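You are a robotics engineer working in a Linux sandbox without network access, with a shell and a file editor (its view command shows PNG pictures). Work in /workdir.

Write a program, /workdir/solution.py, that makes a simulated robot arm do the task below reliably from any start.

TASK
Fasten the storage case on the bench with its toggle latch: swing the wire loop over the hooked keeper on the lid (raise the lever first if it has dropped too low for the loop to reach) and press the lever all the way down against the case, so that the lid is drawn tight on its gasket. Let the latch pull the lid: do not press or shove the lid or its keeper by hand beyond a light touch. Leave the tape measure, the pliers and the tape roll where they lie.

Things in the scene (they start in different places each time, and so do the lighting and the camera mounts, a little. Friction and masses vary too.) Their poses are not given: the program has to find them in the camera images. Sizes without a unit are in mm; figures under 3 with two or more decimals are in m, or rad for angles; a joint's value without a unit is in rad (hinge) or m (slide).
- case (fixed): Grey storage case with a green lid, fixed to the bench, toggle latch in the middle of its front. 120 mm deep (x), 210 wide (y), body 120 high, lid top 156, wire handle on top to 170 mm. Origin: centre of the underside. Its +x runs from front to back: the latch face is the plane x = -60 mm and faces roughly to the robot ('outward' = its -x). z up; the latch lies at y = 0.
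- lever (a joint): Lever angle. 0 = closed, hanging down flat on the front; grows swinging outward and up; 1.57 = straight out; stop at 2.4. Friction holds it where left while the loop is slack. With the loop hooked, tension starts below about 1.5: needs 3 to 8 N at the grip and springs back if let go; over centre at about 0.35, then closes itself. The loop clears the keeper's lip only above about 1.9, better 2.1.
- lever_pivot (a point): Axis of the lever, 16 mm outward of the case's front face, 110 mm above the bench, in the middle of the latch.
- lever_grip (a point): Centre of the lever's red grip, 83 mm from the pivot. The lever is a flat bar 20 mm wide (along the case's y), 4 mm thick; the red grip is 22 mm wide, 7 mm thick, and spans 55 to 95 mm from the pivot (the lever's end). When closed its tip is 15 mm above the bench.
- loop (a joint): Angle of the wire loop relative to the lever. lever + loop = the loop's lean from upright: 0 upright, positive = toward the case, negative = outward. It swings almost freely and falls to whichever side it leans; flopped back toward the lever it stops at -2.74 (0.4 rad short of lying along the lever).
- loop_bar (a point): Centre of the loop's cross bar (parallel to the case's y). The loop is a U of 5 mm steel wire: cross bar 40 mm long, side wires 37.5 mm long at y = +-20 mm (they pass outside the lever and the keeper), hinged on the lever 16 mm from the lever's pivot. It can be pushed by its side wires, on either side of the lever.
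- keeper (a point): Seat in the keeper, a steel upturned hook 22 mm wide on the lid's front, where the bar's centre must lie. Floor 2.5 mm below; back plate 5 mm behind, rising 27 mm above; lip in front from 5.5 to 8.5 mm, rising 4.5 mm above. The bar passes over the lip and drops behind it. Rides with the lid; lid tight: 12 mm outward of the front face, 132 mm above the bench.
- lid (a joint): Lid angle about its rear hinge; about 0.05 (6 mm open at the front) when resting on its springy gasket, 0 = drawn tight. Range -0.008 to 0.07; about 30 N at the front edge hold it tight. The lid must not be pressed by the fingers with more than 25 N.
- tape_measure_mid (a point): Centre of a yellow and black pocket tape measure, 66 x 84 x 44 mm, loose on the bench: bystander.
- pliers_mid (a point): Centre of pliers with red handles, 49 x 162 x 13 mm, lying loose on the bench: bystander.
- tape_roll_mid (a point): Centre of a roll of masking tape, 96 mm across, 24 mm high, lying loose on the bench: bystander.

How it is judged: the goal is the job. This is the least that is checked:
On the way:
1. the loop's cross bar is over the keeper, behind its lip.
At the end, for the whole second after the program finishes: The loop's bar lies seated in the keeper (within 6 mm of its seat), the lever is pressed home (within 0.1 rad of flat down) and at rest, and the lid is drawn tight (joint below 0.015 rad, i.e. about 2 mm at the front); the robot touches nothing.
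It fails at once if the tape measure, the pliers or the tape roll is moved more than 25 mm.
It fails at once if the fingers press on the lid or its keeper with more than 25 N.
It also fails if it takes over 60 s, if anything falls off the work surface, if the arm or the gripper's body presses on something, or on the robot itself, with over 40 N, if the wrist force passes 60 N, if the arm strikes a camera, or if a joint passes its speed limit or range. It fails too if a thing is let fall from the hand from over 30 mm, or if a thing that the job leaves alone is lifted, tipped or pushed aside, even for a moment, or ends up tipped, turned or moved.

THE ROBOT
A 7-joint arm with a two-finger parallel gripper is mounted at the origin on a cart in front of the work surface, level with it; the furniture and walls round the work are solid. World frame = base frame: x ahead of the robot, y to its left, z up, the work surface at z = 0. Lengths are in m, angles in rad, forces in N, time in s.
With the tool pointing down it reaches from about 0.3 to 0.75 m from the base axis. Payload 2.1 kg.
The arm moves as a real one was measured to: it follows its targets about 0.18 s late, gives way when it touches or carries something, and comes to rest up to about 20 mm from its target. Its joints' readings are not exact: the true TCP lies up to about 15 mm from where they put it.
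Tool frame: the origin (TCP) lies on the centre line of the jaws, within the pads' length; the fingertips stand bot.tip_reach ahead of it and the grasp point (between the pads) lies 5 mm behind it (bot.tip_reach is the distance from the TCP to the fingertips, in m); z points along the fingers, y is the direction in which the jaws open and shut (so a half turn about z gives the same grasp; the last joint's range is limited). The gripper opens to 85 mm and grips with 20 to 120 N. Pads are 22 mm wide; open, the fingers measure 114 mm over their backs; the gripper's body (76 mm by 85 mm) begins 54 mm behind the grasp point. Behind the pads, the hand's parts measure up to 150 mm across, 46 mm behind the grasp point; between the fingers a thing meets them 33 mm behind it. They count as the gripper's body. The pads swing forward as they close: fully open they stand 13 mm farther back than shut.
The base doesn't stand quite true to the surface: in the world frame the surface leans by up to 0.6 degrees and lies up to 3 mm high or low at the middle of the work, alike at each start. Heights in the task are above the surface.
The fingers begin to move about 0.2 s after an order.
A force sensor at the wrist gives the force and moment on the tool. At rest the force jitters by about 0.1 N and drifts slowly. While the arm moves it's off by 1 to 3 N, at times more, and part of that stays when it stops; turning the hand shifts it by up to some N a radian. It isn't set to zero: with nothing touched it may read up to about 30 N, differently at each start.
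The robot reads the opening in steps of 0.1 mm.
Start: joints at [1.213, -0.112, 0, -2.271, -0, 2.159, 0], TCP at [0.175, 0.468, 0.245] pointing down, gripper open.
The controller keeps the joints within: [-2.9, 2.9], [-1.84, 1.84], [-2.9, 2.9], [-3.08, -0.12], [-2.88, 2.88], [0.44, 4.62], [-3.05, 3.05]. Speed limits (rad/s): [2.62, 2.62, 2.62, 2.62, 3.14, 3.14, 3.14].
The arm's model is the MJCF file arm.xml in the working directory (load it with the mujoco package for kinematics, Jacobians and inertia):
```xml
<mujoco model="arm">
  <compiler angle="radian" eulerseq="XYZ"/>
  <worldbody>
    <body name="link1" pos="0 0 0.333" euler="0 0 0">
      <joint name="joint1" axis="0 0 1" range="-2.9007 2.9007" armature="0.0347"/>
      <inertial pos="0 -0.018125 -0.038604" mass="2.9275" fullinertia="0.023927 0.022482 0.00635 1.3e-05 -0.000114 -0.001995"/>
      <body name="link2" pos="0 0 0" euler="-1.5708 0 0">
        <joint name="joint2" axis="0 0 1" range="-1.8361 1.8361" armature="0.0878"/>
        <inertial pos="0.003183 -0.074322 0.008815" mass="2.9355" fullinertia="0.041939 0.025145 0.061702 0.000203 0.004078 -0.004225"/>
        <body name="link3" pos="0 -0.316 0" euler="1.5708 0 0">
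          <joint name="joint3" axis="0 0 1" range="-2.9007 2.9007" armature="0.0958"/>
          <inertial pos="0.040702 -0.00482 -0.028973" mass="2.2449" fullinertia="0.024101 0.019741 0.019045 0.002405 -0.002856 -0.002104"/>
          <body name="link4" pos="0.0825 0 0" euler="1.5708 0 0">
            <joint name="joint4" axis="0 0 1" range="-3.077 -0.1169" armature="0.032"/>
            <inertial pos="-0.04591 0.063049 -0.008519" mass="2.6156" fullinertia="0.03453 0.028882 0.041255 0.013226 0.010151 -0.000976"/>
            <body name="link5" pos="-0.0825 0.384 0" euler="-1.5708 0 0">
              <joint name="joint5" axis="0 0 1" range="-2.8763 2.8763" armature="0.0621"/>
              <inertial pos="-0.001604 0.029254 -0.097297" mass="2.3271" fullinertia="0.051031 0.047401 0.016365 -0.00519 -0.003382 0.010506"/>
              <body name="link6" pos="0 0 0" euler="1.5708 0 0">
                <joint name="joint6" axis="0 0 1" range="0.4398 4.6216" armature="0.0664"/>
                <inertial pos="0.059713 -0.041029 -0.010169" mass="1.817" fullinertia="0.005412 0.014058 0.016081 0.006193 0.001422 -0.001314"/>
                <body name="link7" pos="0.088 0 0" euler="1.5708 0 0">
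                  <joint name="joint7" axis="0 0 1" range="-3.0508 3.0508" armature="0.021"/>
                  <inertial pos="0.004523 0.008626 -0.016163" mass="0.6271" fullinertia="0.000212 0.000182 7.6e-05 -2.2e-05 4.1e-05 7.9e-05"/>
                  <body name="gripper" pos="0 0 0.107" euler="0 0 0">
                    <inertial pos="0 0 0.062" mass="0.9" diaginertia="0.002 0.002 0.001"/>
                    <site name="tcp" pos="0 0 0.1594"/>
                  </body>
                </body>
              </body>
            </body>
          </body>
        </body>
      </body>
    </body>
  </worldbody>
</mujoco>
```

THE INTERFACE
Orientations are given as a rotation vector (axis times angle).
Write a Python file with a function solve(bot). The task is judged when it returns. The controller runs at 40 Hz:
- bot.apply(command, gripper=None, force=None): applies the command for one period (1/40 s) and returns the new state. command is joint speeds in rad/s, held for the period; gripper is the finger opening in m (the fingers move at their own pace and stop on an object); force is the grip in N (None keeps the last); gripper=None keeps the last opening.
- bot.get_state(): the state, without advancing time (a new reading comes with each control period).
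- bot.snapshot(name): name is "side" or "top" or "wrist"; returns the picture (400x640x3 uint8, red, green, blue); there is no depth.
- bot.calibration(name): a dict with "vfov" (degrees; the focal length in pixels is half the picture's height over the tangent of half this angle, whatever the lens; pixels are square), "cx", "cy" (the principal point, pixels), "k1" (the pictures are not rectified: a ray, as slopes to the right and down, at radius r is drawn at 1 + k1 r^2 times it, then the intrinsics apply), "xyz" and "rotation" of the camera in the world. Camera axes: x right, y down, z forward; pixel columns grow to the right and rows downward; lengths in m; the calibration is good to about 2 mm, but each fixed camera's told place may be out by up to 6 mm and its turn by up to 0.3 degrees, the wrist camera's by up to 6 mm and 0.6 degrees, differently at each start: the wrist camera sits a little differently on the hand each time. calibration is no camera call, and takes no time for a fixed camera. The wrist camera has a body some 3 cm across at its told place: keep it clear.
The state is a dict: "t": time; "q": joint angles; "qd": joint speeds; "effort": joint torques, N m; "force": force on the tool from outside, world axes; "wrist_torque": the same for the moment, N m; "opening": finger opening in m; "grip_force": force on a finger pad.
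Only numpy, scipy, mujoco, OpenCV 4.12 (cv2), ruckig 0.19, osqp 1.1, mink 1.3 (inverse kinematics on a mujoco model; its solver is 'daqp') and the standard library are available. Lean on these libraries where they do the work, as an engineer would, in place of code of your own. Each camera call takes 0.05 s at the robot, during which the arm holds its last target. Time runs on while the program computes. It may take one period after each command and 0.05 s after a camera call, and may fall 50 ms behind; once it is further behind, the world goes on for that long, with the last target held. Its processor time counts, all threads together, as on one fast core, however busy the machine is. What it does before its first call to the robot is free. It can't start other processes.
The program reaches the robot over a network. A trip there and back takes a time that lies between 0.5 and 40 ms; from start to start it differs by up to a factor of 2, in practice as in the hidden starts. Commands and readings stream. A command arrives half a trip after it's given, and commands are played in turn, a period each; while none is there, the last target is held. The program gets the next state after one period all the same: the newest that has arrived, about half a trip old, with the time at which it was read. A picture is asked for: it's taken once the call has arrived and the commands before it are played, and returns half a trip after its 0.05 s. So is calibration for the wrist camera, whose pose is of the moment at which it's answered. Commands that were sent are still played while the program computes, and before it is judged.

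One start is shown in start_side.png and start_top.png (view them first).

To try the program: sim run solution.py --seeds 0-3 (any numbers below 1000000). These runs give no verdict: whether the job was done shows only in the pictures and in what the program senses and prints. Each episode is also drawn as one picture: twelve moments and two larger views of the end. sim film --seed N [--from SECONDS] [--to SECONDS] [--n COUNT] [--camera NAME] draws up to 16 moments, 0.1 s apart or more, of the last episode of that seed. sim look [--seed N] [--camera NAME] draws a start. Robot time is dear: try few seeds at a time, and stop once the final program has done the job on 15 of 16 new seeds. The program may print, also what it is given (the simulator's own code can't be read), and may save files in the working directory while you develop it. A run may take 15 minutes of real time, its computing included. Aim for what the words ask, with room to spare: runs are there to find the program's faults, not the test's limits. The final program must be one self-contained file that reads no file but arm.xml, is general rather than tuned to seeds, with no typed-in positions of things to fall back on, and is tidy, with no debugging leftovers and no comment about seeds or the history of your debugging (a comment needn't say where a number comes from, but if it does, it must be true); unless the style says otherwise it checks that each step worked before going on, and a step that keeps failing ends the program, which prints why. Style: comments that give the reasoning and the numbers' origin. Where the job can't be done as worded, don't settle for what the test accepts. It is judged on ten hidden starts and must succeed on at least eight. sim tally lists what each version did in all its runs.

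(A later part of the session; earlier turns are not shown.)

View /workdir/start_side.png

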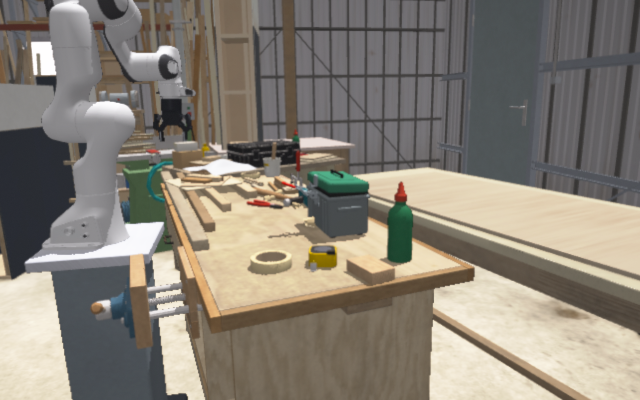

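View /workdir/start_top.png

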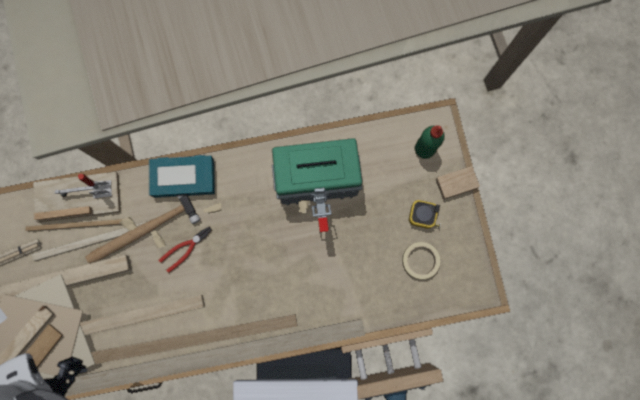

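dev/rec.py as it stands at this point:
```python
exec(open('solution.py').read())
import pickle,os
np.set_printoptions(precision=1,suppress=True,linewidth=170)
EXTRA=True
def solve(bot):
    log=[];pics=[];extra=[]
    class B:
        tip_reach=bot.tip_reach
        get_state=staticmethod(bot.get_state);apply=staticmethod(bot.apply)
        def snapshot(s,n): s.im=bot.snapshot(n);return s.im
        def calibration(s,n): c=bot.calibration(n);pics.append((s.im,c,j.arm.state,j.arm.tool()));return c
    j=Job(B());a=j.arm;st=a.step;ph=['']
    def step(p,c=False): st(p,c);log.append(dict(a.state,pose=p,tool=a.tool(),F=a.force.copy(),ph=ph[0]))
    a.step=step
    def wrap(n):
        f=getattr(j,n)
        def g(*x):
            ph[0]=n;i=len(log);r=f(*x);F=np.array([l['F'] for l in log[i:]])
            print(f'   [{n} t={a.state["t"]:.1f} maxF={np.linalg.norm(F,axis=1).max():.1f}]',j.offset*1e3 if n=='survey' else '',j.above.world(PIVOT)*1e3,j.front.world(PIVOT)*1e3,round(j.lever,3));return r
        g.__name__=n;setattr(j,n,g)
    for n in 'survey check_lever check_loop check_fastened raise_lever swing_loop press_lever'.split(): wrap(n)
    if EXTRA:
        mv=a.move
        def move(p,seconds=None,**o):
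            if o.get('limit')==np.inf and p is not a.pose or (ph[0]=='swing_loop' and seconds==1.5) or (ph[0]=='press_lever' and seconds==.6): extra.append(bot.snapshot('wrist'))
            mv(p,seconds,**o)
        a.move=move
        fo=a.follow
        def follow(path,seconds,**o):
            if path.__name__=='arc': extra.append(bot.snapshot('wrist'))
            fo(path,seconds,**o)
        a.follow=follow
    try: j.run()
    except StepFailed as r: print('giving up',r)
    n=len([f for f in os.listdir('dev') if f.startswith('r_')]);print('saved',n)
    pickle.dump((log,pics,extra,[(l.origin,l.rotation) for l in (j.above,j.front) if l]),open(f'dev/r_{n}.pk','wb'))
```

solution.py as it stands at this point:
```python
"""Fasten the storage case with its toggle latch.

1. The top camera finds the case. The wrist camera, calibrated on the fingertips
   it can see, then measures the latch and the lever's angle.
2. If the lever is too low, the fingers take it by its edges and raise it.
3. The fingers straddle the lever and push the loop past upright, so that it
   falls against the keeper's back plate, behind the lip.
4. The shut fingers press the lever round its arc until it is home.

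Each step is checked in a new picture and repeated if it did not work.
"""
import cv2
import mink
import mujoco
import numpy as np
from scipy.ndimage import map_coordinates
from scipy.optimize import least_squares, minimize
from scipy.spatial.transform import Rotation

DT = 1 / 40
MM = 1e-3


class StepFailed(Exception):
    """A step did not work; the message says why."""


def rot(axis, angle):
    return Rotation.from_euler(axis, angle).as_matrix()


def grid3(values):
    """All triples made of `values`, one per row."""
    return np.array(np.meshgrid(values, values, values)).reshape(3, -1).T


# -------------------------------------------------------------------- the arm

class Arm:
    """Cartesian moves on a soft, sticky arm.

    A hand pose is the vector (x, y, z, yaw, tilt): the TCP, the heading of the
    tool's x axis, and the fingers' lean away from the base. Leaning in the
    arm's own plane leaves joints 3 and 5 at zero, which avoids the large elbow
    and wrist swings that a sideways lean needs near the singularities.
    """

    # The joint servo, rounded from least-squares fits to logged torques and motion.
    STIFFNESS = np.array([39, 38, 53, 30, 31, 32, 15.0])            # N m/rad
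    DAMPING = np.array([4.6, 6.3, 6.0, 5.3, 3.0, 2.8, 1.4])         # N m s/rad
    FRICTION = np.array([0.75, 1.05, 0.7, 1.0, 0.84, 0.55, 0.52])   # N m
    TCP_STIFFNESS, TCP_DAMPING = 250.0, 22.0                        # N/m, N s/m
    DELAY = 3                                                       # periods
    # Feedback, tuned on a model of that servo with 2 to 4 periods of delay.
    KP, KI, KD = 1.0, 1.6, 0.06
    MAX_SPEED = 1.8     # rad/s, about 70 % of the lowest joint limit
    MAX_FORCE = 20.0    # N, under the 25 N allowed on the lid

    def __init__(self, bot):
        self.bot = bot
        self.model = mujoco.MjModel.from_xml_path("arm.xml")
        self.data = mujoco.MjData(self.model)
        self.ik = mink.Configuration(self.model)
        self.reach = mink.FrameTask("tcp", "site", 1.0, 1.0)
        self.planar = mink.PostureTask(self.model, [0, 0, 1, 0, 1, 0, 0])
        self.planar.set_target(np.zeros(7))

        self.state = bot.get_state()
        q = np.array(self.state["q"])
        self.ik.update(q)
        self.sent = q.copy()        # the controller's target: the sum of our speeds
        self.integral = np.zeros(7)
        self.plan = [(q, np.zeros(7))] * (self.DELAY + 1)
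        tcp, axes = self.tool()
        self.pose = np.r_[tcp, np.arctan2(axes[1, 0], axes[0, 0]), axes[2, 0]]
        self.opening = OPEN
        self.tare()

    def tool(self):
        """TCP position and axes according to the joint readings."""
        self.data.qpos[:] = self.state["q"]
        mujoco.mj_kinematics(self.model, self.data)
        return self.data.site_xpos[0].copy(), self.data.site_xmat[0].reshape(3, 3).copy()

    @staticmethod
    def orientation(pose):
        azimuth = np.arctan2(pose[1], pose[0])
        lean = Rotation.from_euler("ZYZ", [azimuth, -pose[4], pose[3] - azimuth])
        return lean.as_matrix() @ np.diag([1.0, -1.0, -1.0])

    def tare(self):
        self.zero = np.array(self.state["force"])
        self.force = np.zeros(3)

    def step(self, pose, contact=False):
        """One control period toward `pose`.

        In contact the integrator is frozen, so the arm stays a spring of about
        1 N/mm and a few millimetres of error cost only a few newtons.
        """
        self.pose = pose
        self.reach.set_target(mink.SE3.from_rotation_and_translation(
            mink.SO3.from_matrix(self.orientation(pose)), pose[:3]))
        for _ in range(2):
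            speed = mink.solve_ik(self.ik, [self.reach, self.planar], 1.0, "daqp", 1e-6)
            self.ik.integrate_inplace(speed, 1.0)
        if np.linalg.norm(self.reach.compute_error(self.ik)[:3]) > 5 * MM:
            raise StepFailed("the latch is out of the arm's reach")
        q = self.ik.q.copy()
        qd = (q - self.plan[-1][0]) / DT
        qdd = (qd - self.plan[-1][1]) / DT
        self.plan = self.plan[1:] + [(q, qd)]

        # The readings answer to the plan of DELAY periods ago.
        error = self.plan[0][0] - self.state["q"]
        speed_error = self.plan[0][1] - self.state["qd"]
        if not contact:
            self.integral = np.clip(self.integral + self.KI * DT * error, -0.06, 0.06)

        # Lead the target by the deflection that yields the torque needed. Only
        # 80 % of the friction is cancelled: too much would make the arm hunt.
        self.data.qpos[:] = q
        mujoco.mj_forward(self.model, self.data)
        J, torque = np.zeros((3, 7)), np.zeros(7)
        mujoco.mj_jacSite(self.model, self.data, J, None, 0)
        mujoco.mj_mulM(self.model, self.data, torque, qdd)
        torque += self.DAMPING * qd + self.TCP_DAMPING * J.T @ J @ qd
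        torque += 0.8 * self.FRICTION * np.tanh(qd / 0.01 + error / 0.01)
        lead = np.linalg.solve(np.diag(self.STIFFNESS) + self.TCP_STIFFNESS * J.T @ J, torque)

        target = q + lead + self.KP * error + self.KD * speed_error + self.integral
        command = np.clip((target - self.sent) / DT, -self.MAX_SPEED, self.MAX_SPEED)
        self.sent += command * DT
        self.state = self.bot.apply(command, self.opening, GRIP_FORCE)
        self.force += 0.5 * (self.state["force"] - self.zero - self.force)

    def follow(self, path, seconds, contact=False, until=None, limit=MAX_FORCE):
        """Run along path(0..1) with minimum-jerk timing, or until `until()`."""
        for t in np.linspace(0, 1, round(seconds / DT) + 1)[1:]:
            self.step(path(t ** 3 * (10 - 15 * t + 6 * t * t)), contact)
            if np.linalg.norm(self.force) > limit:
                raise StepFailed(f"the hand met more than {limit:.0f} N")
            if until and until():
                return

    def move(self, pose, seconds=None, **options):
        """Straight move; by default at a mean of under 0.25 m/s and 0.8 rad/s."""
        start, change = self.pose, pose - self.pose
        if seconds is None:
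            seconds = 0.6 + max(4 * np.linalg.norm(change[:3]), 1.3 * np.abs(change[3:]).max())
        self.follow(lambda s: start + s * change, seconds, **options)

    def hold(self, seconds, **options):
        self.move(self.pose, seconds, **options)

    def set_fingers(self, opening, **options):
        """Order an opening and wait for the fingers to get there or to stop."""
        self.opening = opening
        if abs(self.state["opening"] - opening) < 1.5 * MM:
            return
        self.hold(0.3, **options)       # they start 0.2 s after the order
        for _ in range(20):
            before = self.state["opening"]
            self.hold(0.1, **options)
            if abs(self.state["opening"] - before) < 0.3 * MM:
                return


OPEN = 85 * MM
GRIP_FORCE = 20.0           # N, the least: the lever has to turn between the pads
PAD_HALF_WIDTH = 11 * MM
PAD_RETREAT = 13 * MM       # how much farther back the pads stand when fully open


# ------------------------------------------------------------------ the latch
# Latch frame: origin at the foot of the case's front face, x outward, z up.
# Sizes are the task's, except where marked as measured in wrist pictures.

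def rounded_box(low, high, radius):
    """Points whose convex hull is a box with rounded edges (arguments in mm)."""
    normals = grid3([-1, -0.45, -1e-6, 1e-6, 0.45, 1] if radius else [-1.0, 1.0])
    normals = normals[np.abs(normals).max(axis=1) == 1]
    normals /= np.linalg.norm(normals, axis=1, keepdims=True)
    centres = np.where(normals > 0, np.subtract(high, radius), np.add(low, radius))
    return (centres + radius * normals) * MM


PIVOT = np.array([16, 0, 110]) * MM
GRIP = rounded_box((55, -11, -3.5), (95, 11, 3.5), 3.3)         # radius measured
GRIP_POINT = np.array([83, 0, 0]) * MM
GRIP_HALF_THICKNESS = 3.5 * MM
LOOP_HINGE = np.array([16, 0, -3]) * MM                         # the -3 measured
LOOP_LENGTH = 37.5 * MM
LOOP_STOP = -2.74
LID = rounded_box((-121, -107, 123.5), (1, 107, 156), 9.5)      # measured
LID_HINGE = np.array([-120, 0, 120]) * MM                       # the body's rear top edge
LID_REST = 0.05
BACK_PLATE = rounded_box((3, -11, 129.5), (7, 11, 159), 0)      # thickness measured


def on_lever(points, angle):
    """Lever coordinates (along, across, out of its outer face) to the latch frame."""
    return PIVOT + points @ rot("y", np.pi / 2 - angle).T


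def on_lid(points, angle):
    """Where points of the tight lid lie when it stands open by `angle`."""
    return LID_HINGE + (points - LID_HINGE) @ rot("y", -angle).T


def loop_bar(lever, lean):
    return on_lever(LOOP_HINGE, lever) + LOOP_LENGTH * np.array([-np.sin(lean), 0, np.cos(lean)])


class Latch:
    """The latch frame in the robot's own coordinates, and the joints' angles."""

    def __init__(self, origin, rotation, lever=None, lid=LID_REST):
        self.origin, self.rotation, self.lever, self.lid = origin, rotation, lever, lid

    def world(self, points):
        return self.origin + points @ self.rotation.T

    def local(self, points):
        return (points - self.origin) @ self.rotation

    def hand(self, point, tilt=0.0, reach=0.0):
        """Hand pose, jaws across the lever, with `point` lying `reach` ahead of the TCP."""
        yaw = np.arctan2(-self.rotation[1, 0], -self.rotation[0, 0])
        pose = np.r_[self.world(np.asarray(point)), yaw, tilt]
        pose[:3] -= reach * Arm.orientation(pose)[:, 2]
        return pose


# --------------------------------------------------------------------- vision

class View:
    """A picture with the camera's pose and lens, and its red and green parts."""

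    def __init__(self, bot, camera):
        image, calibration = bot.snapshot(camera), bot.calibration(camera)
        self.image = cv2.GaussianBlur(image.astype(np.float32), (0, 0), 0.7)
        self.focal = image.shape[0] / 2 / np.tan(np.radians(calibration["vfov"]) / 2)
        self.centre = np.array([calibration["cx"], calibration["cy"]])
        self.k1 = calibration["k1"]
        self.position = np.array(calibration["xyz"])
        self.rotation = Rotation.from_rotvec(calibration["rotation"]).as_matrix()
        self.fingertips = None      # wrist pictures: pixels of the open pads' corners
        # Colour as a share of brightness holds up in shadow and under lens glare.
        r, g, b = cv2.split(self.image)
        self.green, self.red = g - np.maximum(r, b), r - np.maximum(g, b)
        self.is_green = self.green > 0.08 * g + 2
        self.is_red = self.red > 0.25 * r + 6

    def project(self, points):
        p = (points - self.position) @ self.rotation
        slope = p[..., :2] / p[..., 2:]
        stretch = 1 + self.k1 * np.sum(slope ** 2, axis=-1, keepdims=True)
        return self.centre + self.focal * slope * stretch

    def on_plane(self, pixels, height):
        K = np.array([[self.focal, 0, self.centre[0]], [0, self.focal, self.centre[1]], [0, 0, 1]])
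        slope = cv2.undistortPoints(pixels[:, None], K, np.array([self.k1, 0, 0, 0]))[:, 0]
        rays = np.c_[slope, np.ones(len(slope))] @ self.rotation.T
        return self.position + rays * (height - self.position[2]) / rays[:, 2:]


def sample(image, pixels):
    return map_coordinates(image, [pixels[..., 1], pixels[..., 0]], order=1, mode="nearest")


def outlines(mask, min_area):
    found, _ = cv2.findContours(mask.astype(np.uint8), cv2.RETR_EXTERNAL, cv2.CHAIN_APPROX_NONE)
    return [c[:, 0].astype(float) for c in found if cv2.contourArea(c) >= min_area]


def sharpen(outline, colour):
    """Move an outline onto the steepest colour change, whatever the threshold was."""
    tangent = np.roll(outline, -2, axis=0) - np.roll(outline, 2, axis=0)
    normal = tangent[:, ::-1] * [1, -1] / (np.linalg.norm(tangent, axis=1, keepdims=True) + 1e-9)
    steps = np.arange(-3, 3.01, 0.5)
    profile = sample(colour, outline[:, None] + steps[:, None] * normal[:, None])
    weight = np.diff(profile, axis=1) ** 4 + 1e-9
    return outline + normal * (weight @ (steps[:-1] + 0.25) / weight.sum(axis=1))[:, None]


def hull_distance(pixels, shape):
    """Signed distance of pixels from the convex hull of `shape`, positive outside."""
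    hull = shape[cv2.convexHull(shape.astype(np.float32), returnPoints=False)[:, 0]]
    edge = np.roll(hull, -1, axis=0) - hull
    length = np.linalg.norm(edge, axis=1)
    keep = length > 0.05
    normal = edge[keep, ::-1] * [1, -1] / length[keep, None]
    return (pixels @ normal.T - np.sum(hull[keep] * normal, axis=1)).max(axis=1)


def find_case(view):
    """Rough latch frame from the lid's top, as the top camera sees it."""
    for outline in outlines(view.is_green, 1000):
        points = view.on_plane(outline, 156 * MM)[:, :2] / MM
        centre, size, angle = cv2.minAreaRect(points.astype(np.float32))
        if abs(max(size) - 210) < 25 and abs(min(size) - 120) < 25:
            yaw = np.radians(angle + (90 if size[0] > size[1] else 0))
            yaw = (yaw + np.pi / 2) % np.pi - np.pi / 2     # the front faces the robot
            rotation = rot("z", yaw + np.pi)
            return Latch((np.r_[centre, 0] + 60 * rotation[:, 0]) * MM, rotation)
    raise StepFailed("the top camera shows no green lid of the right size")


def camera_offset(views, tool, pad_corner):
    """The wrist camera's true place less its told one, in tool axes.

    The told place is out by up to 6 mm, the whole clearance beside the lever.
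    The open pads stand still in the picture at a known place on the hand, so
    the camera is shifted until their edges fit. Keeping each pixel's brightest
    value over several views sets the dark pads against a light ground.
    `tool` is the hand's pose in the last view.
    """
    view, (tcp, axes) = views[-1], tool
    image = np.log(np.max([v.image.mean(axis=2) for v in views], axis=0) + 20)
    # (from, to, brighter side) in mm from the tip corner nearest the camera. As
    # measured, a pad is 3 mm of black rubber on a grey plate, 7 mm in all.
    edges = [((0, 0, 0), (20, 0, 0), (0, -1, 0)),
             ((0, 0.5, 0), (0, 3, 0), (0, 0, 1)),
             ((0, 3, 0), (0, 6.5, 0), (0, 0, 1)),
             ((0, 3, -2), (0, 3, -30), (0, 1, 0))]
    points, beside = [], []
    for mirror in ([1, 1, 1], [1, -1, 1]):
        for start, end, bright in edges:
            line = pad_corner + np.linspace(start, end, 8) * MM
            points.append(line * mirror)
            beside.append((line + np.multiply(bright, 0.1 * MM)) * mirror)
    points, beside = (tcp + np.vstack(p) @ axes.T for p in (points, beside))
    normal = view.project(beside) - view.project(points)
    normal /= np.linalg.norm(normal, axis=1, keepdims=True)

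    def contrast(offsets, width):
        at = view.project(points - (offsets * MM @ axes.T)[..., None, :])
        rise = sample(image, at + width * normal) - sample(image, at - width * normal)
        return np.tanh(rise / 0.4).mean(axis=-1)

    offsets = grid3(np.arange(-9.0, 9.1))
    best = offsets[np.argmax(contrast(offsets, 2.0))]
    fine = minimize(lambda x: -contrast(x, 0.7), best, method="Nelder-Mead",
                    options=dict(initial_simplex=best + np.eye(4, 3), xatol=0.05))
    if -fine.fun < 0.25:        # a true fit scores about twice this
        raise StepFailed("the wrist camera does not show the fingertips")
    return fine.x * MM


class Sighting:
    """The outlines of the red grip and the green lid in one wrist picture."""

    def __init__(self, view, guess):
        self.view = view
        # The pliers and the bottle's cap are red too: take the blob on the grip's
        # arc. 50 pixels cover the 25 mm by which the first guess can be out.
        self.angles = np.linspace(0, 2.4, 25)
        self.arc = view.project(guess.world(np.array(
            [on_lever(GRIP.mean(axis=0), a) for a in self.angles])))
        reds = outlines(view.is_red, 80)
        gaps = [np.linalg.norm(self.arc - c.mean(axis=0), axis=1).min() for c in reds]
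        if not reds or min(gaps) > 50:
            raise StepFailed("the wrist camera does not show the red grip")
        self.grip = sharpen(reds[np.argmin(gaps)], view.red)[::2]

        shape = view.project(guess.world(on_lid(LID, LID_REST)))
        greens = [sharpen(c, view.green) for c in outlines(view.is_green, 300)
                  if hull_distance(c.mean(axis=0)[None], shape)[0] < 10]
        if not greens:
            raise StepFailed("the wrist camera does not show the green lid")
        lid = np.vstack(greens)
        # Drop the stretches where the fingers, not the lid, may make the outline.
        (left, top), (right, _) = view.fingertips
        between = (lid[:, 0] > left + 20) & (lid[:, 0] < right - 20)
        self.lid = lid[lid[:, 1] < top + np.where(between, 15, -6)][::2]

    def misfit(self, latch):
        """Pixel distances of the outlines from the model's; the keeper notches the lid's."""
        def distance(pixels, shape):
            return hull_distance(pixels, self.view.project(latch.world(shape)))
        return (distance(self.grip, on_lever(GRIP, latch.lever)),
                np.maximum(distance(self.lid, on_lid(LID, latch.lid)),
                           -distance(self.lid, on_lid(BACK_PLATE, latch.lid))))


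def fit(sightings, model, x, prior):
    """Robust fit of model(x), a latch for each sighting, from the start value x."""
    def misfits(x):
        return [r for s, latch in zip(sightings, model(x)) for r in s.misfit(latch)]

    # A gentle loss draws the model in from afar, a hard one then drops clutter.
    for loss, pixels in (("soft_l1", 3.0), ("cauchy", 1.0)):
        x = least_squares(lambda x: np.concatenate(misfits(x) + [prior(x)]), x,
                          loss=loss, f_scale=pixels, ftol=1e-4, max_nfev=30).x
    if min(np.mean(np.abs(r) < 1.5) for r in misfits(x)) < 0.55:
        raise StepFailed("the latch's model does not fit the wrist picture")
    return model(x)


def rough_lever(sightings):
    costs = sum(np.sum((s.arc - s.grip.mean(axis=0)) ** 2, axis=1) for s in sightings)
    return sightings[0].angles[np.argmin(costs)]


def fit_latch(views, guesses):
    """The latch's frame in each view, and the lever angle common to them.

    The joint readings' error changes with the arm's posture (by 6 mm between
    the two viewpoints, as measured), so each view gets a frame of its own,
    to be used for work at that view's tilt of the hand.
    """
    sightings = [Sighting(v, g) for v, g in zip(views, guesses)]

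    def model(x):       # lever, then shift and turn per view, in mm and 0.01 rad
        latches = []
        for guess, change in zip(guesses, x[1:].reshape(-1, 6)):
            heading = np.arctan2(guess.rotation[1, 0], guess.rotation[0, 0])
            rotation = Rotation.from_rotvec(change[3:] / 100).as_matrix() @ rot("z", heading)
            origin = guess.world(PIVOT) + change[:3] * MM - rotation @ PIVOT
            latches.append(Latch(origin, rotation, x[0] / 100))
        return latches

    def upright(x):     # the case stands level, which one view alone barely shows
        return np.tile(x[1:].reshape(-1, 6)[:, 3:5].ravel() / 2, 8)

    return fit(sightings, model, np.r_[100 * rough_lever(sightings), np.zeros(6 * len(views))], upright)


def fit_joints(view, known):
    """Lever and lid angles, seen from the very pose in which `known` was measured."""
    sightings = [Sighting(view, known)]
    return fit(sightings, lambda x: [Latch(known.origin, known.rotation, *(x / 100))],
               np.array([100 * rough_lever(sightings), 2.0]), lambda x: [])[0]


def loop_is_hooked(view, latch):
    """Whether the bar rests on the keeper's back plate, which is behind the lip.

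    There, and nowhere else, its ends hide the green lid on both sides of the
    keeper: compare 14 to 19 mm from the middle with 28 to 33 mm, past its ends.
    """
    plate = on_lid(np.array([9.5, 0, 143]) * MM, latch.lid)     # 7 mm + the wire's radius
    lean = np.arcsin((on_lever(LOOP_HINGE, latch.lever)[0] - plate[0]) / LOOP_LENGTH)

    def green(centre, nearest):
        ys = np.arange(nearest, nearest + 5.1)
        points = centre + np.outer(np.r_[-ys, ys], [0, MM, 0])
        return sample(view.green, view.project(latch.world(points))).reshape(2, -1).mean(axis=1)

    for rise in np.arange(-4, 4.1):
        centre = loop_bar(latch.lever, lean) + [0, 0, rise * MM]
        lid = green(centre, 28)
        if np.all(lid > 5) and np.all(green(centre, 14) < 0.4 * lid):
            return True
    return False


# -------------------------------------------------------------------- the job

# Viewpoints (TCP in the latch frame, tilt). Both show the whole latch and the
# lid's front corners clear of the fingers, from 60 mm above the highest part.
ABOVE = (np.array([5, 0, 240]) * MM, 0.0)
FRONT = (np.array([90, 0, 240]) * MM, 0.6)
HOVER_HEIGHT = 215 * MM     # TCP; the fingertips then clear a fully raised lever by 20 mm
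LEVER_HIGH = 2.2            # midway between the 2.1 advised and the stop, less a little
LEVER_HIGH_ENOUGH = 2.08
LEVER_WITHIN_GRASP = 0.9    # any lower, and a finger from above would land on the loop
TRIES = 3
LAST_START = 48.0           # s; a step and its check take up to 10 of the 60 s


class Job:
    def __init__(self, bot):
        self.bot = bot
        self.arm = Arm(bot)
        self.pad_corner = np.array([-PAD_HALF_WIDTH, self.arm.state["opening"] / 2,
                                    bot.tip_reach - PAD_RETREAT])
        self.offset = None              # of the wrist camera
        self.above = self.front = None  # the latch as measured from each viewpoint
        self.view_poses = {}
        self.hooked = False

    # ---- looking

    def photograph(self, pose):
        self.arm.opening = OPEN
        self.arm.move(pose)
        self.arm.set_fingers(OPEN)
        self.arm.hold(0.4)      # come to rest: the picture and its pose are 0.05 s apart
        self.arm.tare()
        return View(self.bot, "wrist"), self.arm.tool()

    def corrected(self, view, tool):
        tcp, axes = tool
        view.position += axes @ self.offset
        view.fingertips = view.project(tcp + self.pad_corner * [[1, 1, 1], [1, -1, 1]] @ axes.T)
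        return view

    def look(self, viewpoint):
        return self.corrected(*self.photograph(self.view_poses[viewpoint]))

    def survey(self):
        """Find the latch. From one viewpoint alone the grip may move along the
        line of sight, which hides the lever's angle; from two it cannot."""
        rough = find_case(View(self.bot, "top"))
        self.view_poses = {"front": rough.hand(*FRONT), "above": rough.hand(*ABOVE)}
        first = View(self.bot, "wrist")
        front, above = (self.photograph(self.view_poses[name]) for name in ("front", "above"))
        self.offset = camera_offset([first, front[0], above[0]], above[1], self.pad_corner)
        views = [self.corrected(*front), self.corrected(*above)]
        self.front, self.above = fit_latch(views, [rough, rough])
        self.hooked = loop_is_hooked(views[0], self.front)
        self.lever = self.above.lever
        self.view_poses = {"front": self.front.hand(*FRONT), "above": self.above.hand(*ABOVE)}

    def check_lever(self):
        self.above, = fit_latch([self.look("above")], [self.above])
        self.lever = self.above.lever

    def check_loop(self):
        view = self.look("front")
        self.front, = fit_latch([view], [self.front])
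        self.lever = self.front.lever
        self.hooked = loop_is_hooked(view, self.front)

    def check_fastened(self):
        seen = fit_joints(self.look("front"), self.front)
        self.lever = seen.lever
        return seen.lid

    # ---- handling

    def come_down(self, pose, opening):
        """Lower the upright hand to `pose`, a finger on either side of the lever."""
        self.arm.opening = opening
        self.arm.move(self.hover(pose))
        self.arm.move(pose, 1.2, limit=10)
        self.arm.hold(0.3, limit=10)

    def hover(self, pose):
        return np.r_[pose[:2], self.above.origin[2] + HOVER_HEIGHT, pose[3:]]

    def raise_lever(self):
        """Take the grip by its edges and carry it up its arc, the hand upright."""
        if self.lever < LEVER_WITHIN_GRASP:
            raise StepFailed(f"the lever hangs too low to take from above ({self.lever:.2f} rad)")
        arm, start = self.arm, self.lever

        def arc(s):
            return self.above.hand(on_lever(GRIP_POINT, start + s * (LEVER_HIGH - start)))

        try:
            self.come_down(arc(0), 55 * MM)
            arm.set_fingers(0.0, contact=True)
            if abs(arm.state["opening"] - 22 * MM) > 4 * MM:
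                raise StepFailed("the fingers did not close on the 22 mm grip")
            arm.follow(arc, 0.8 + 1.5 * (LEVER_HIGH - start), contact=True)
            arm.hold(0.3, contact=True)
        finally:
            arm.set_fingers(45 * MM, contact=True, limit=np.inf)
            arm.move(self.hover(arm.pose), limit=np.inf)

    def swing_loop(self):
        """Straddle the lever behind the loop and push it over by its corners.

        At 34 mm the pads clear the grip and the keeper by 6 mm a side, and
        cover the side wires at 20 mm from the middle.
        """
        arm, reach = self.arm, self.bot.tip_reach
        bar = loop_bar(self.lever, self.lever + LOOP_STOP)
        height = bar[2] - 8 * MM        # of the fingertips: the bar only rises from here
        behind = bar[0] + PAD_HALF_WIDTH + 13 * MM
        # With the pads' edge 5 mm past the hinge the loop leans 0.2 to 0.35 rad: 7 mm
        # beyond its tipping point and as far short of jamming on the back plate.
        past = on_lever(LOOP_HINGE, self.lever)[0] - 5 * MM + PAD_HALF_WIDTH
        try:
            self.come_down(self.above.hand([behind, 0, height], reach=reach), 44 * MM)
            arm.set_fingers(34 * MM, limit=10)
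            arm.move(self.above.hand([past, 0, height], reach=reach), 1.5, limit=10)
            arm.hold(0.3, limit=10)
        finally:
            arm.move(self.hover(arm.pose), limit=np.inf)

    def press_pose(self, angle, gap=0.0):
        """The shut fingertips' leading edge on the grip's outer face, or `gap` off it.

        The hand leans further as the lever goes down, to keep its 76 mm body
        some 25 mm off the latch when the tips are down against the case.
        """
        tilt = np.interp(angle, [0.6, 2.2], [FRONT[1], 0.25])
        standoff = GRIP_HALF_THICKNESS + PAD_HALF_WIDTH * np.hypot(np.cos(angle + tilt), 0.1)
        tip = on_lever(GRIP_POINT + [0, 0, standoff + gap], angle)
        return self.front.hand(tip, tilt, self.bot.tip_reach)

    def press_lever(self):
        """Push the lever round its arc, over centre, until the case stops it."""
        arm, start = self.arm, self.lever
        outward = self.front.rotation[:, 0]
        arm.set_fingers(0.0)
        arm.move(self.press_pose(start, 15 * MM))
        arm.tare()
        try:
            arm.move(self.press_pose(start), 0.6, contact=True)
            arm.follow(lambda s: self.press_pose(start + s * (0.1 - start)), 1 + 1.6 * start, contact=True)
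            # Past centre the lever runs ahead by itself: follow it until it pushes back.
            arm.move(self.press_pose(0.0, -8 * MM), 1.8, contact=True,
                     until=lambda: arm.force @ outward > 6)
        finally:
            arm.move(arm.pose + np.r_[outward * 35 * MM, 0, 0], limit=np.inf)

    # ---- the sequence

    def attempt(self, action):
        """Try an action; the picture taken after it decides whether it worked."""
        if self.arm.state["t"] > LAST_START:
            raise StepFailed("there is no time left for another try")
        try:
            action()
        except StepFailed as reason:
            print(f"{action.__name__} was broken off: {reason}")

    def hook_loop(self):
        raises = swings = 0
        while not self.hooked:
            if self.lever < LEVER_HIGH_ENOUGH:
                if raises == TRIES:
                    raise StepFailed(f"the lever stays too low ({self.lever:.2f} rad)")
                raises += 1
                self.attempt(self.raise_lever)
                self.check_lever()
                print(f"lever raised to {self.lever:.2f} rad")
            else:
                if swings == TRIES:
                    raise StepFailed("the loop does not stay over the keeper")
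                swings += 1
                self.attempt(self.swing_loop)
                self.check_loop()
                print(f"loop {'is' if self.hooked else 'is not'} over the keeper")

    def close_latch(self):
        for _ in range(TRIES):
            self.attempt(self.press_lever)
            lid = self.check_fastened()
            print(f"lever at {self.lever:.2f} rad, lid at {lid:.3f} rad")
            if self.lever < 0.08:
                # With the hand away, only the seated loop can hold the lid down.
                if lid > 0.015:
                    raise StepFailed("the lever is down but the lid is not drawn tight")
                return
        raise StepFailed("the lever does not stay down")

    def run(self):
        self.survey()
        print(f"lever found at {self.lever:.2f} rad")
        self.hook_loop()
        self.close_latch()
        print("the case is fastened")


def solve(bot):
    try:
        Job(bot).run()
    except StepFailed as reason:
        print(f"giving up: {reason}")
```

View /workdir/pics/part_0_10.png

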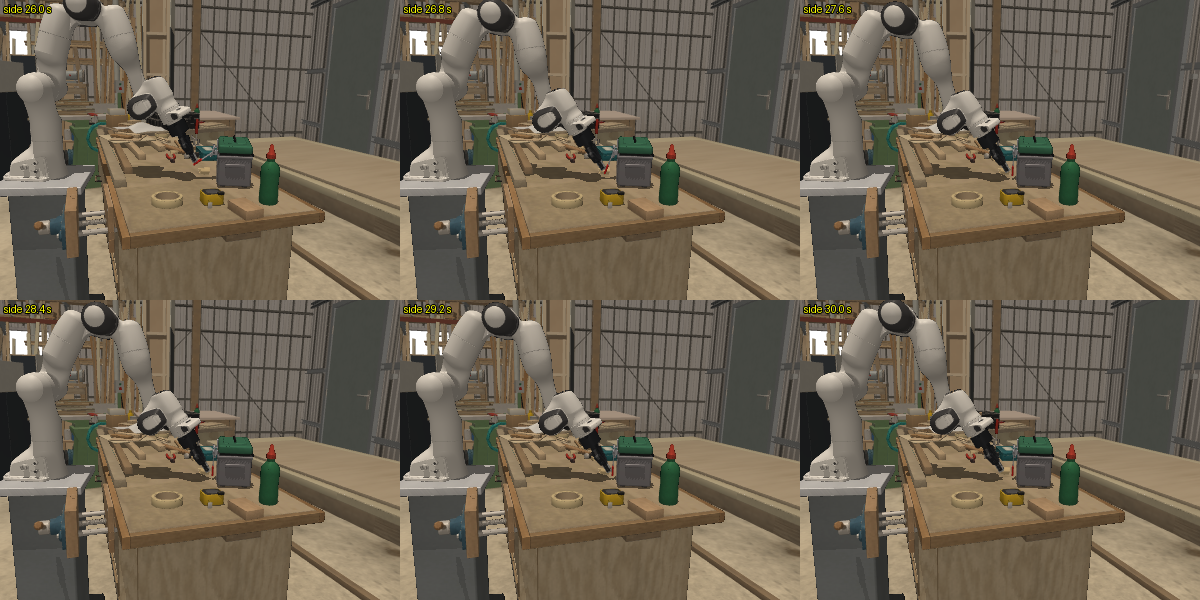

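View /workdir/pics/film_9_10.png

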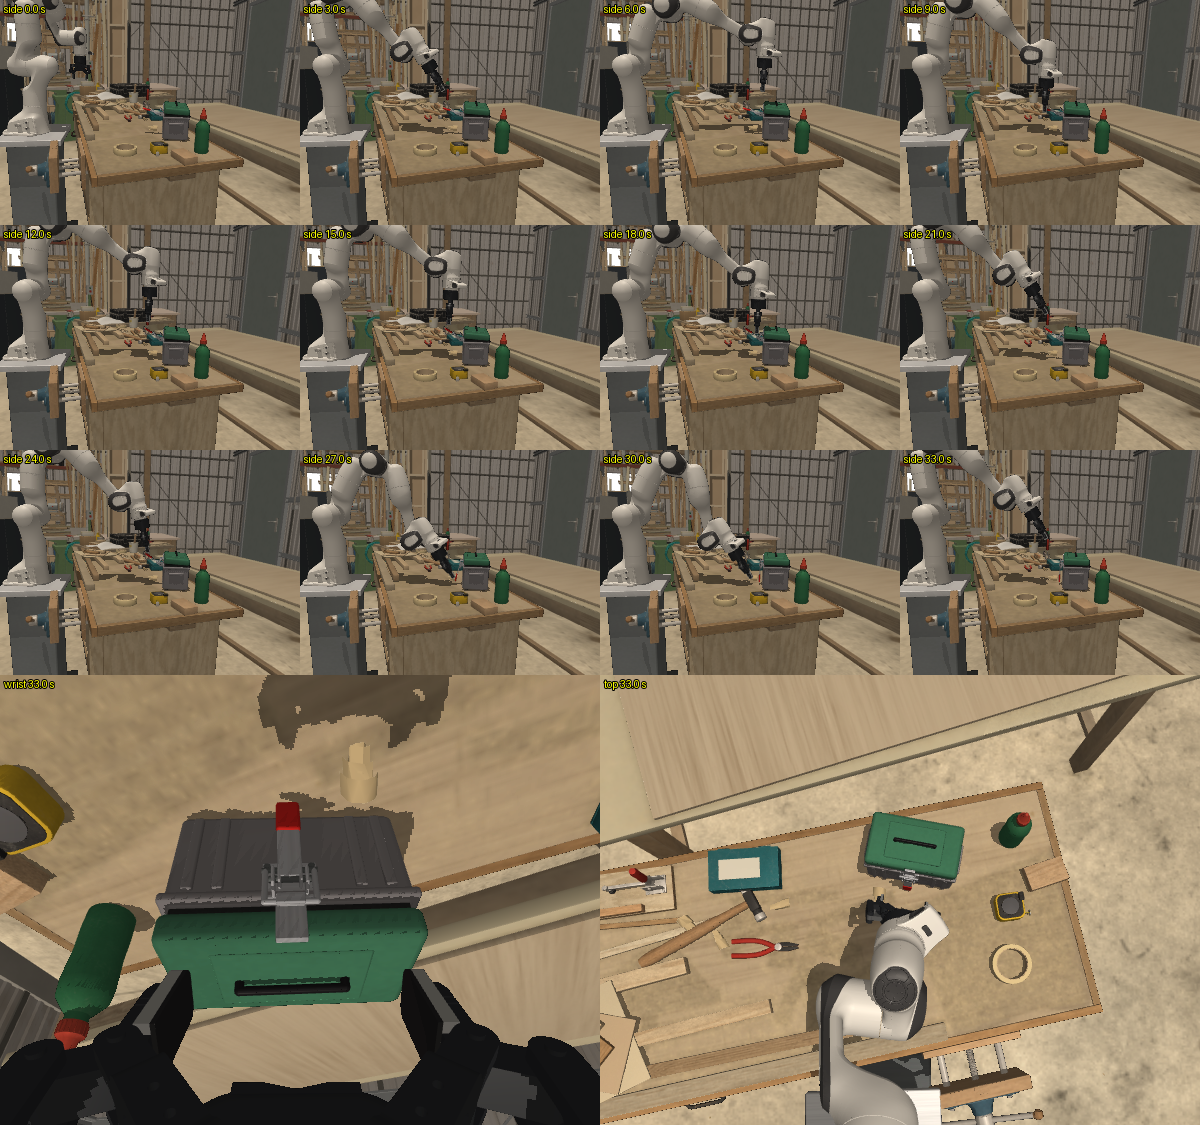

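```bash
cd /workdir; python - <<'E'
s=open('solution.py').read()
def rep(a,b):
    global s
    assert s.count(a)==1,a
    s=s.replace(a,b)
blk='''OPEN = 85 * MM
GRIP_FORCE = 20.0           # N, the least: the lever has to turn between the pads
PAD_HALF_WIDTH = 11 * MM
PAD_RETREAT = 13 * MM       # how much farther back the pads stand when fully open
'''
rep(blk+'\n\n','')
rep("the arm\n\nclass Arm:","the arm\n\n"+blk+"\n\nclass Arm:")
rep('''        self.is_green = self.green > 0.08 * g + 2
        self.is_red = self.red > 0.25 * r + 6
''','''        self.green_share = self.green / (g + 15)    # the 15 damps noise in black parts
        self.is_green = self.green_share > 0.09
        self.is_red = self.red / (r + 15) > 0.25
''')
rep("sample(view.green, view.project(latch.world(points))).reshape(2, -1).mean(axis=1)",
    "sample(view.green_share, pixels).reshape(2, -1).mean(axis=1)")
rep("points = centre + np.outer(np.r_[-ys, ys], [0, MM, 0])","pixels = view.project(latch.world(centre + np.outer(np.r_[-ys, ys], [0, MM, 0])))")
rep("np.all(lid > 5) and np.all(green(centre, 14) < 0.4 * lid)","np.all(lid > 0.07) and np.all(green(centre, 14) < 0.55 * lid)")
rep('''LEVER_HIGH = 2.2            # midway between the 2.1 advised and the stop, less a little
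LEVER_HIGH_ENOUGH = 2.08
''','''LEVER_HIGH_ENOUGH = 2.1     # the task's advice
LEVER_AIM = 2.3             # the pads' friction leaves it 0.09 short (measured); stop at 2.4
''')
s=s.replace('LEVER_HIGH -','LEVER_AIM -')
rep("LAST_START = 48.0           # s; a step and its check take up to 10 of the 60 s",
    "LAST_START = 46.0           # s; a step and its check take up to 12 of the 60 s")
rep("the fingertips then clear a fully raised lever by 20 mm","the tips then clear a fully raised lever by about 20 mm")
rep('''        self.view_poses = {}
        self.hooked = False
''','''        self.lever = None
        self.hooked = False
        self.start_view = View(bot, "wrist")
''')
a=s.index("    def photograph(");b=s.index("    # ---- handling")
s=s[:a]+'''    def photograph(self, latch, viewpoint, aside):
        point, tilt = viewpoint
        self.arm.opening = OPEN
        self.arm.move(latch.hand(point + [0, aside, 0], tilt))
        self.arm.set_fingers(OPEN)
        self.arm.hold(0.4)      # come to rest: the picture and its pose are not simultaneous
        self.arm.tare()
        return View(self.bot, "wrist"), self.arm.tool()

    def corrected(self, view, tool):
        tcp, axes = tool
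        view.position += axes @ self.offset
        view.fingertips = view.project(tcp + self.pad_corner * [[1, 1, 1], [1, -1, 1]] @ axes.T)
        return view

    def look(self, latch, viewpoint, aside):
        return self.corrected(*self.photograph(latch, viewpoint, aside))

    def survey(self, aside):
        """Find the latch. From one viewpoint alone the grip may move along the
        line of sight, which hides the lever's angle; from two it cannot."""
        front = self.photograph(self.rough, FRONT, aside)
        above = self.photograph(self.rough, ABOVE, aside)
        self.offset = camera_offset([self.start_view, front[0], above[0]], above[1], self.pad_corner)
        views = [self.corrected(*front), self.corrected(*above)]
        self.front, self.above = fit_latch(views, [self.rough] * 2)
        self.lever = self.above.lever
        self.hooked = loop_is_hooked(views[0], self.front)

    def check_lever(self, aside):
        self.above, = fit_latch([self.look(self.above, ABOVE, aside)], [self.above])
        self.lever = self.above.lever

    def check_loop(self, aside):
        view = self.look(self.front, FRONT, aside)
        self.front, = fit_latch([view], [self.front])
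        self.lever = self.front.lever
        self.hooked = loop_is_hooked(view, self.front)

    def check_fastened(self, aside):
        seen = fit_joints(self.look(self.front, FRONT, aside), self.front)
        self.lever = seen.lever
        return seen.lid

    @staticmethod
    def measure(check):
        """Run a check; if its picture is no good, move the glare and shadows by stepping aside."""
        for aside in (0.0, 15 * MM, -15 * MM):
            try:
                return check(aside)
            except StepFailed as reason:
                print(f"{check.__name__} failed: {reason}")
        raise StepFailed("three tries gave no usable picture of the latch")

'''+s[b:]
rep('''        self.start_view = View(bot, "wrist")
''','''        self.start_view = View(bot, "wrist")
        self.rough = find_case(View(bot, "top"))
''')
rep("                self.check_lever()","                self.measure(self.check_lever)")
rep("                self.check_loop()","                self.measure(self.check_loop)")
rep("lid = self.check_fastened()","lid = self.measure(self.check_fastened)")
rep("        self.survey()","        self.measure(self.survey)")
rep("seen from the very pose in which","seen from the viewpoint at which")
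rep("some 25 mm off the latch when the tips are down against the case.","some 20 mm off the latch when the tips are down against the case.")
rep("tilt = np.interp(angle, [0.6, 2.2], [FRONT[1], 0.25])","tilt = np.interp(angle, [0.0, 2.4], [0.72, 0.25])")
rep('''        standoff = GRIP_HALF''','''        # The pad's edge stands |cos| of its half width ahead; hypot rounds the kink.
        standoff = GRIP_HALF''')
rep("            if self.lever < 0.08:\n","            if self.lever < 0.08:       # 0.1 is allowed, less the fit's error\n")
rep("a true fit scores about twice this","good fits score 0.5 or more")
rep('''    return fine.x * MM
''','''    return fine.x * MM
''')
open('solution.py','w').write(s)
r=open('dev/rec.py').read()
r=r.replace("j.arm.state,j.arm.tool()));","*((j.arm.state,j.arm.tool()) if j else (None,None))));").replace("    j=Job(B())","    j=None;j=Job(B())").replace("EXTRA=True","EXTRA=False")
open('dev/rec.py','w').write(r)
E
cat > dev/t5.py <<'E'
src=open('solution.py').read().replace("    if -fine.fun <","    SC.append(-fine.fun)\n    if -fine.fun <").replace("    if min(np.mean(np.abs(r)","    Q.append(min(np.mean(np.abs(r) < 1.5) for r in misfits(x)))\n    if min(np.mean(np.abs(r)")
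SC=[];Q=[];exec(src)
import pickle,sys
np.set_printoptions(precision=2,suppress=True,linewidth=150)
rng=np.random.default_rng(0)
class B:
    def __init__(s,p):s.p=p
    def snapshot(s,n):return np.clip(s.p[0]*gain+glare+rng.normal(0,1.5,(400,640,3)),0,255)
    def calibration(s,n):return s.p[1]
for n in range(3):
  log,pics,extra,_=pickle.load(open(f'dev/r_{n}.pk','rb'));ref=None
  for k in range(16):
    gain=np.ones(3);glare=0
    g=find_case(View(B(pics[0]),''))
    if k:
        gain=rng.uniform(.94,1.06,3)*rng.uniform(.65,1.2);yy,xx=np.mgrid[:400,:640];amp=rng.uniform(0,70)
        glare=(amp*np.exp(-((xx-rng.uniform(100,540))**2+(yy-rng.uniform(100,350))**2)/2/110**2))[...,None]*[1,.88,.75]
        g=Latch(g.origin+rng.uniform(-7,7,3)*MM,rot('z',rng.uniform(-.03,.03))@g.rotation)
    V=[View(B(p),'') for p in pics[1:]];pc=np.array([-.011,.0427,.001]);Q.clear()
    try:
        off=camera_offset(V[:3],pics[3][3],pc)
        for v,p in zip(V,pics[1:]):
            tt,R=p[3];v.position=v.position+R@off;v.fingertips=v.project(tt+pc*[[1,1,1],[1,-1,1]]@R.T)
        f,a=fit_latch(V[1:3],[g,g]);h0=loop_is_hooked(V[1],f);f2,=fit_latch([V[-2]],[f]);h=loop_is_hooked(V[-2],f2);e=fit_joints(V[-1],f2)
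        x=np.r_[a.world(PIVOT),f2.world(PIVOT)]*1e3;ref=x if ref is None else ref
        print(n,gain,round(np.max(glare)),'|',round(SC[-1],2),np.array(Q),abs(x-ref).max().round(1),round(a.lever,2),h0,h,round(e.lever,3),round(e.lid,3))
    except StepFailed as r: print(n,gain,round(np.max(glare)),r,SC[-1],Q)
E
OMP_NUM_THREADS=1 python dev/t5.py
```

```text
0 [1. 1. 1.] 0 | 0.71 [0.95 0.89 0.8 ] 0.0 2.25 False True 0.033 -0.002
0 [1.02 1.05 1.01] 69 | 0.69 [0.92 0.89 0.77] 0.3 2.25 False True 0.029 -0.002
0 [1.14 1.14 1.19] 53 | 0.63 [0.92 0.91 0.77] 0.3 2.25 False True 0.03 -0.003
0 [1.06 1.12 1.05] 69 | 0.6 [0.97 0.91 0.77] 0.8 2.25 False True 0.038 -0.003
0 [1.21 1.1  1.14] 31 | 0.68 [0.99 0.92 0.78] 0.7 2.24 False True 0.028 -0.003
0 [0.84 0.86 0.86] 49 | 0.68 [0.93 0.9  0.77] 0.2 2.25 False True 0.031 -0.003
0 [0.88 0.89 0.81] 42 | 0.64 [0.95 0.91 0.77] 0.4 2.25 False True 0.036 -0.002
0 [0.64 0.68 0.63] 38 | 0.63 [0.98 0.91 0.77] 0.5 2.25 False True 0.034 -0.002
0 [0.86 0.92 0.83] 13 | 0.68 [0.97 0.91 0.77] 0.5 2.25 False True 0.037 -0.002
0 [0.98 1.01 0.97] 67 | 0.62 [0.94 0.91 0.77] 0.5 2.25 False True 0.038 -0.003
0 [0.91 0.95 0.97] 38 | 0.65 [0.94 0.9  0.77] 0.2 2.25 False True 0.03 -0.002
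0 [0.87 0.87 0.89] 20 | 0.68 [0.95 0.9  0.77] 0.3 2.25 False True 0.03 -0.002
0 [0.67 0.73 0.68] 18 | 0.66 [0.94 0.88 0.77] 0.2 2.25 False True 0.035 -0.002
0 [0.89 0.91 0.88] 32 | 0.66 [0.98 0.92 0.77] 0.7 2.25 False True 0.033 -0.002
0 [1.1  1.03 1.13] 22 the latch's model does not fit the wrist picture 0.6787935495376587 [np.float64(0.36253776435045315)]
0 [0.97 1.02 1.03] 8 | 0.71 [0.95 0.9  0.77] 0.2 2.25 False True 0.034 -0.002
1 [1. 1. 1.] 0 | 0.78 [0.91 0.9  0.78] 0.0 1.27 False True 0.027 -0.001
1 [0.74 0.81 0.74] 48 | 0.69 [0.84 0.79 0.78] 0.6 1.28 False True 0.03 -0.001
1 [0.87 0.88 0.9 ] 46 | 0.7 [0.93 0.89 0.78] 0.2 1.27 False True 0.026 -0.002
1 [1.09 1.09 1.03] 32 | 0.74 [0.9  0.9  0.78] 0.6 1.28 False True 0.031 -0.002
1 [1.09 1.02 1.06] 51 | 0.73 [0.94 0.92 0.78] 0.3 1.27 False True 0.023 -0.001
1 [0.75 0.67 0.67] 43 | 0.65 [0.83 0.83 0.78] 1.0 1.27 False True 0.035 -0.002
1 [1.1  1.11 1.09] 27 | 0.76 [0.91 0.88 0.78] 0.2 1.27 False True 0.026 -0.002
1 [0.8  0.88 0.82] 22 | 0.72 [0.91 0.87 0.77] 0.3 1.27 False True 0.024 -0.002
1 [1.01 1.06 0.99] 35 | 0.72 [0.91 0.88 0.78] 0.4 1.28 False True 0.028 -0.002
1 [0.87 0.88 0.89] 22 | 0.73 [0.93 0.88 0.78] 0.2 1.27 False True 0.026 -0.002
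1 [0.82 0.85 0.9 ] 59 | 0.67 [0.92 0.87 0.78] 0.2 1.27 False True 0.024 -0.001
1 [1.14 1.24 1.14] 60 | 0.76 [0.91 0.88 0.77] 0.3 1.28 False True 0.022 -0.001
1 [1.11 1.04 1.13] 33 | 0.74 [0.87 0.9  0.78] 0.5 1.27 False True 0.023 -0.001
1 [0.83 0.76 0.77] 20 | 0.72 [0.95 0.92 0.78] 0.6 1.28 False True 0.029 -0.002
1 [0.74 0.68 0.7 ] 65 the latch's model does not fit the wrist picture 0.6495558619499207 [np.float64(0.5086206896551724)]
1 [0.83 0.79 0.83] 35 | 0.73 [0.93 0.88 0.78] 0.4 1.27 False True 0.023 -0.002
2 [1. 1. 1.] 0 | 0.64 [0.94 0.88 0.78] 0.0 1.8 False True 0.028 -0.002
2 [0.66 0.69 0.69] 65 | 0.57 [0.97 0.87 0.77] 0.2 1.8 False True 0.027 -0.002
2 [1.15 1.15 1.13] 21 | 0.61 [0.95 0.92 0.78] 0.6 1.8 False True 0.025 -0.002
2 [0.88 0.95 0.95] 54 | 0.52 [0.97 0.91 0.77] 0.2 1.8 False True 0.026 -0.002
2 [1.12 1.08 1.11] 4 | 0.64 [0.95 0.91 0.78] 0.3 1.8 False True 0.029 -0.002
2 [0.86 0.86 0.87] 12 | 0.61 [0.95 0.89 0.78] 0.1 1.8 False True 0.029 -0.002
2 [1.17 1.12 1.07] 5 | 0.64 [0.96 0.93 0.78] 0.7 1.8 False True 0.033 -0.002
2 [0.94 0.88 0.91] 42 | 0.55 [0.96 0.92 0.8 ] 0.7 1.8 False True 0.028 -0.002
2 [1.15 1.17 1.23] 60 | 0.58 [0.96 0.92 0.77] 0.3 1.8 False True 0.026 -0.001
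2 [0.69 0.68 0.71] 32 | 0.53 [0.96 0.88 0.77] 0.4 1.8 False True 0.026 -0.002
2 [0.65 0.68 0.68] 18 | 0.57 [0.94 0.88 0.77] 0.1 1.8 False True 0.027 -0.002
2 [0.88 0.99 0.97] 55 | 0.55 [0.94 0.91 0.77] 0.0 1.8 False True 0.028 -0.002
2 [0.62 0.64 0.62] 65 | 0.51 [0.95 0.9  0.8 ] 0.6 1.8 False True 0.036 -0.002
2 [0.75 0.68 0.72] 42 | 0.52 [0.96 0.92 0.78] 0.7 1.8 False True 0.032 -0.002
2 [0.96 1.07 1.05] 58 | 0.57 [0.95 0.88 0.77] 0.1 1.8 False True 0.027 -0.002
2 [0.79 0.78 0.79] 46 | 0.56 [0.96 0.91 0.78] 0.5 1.8 False True 0.029 -0.002
```

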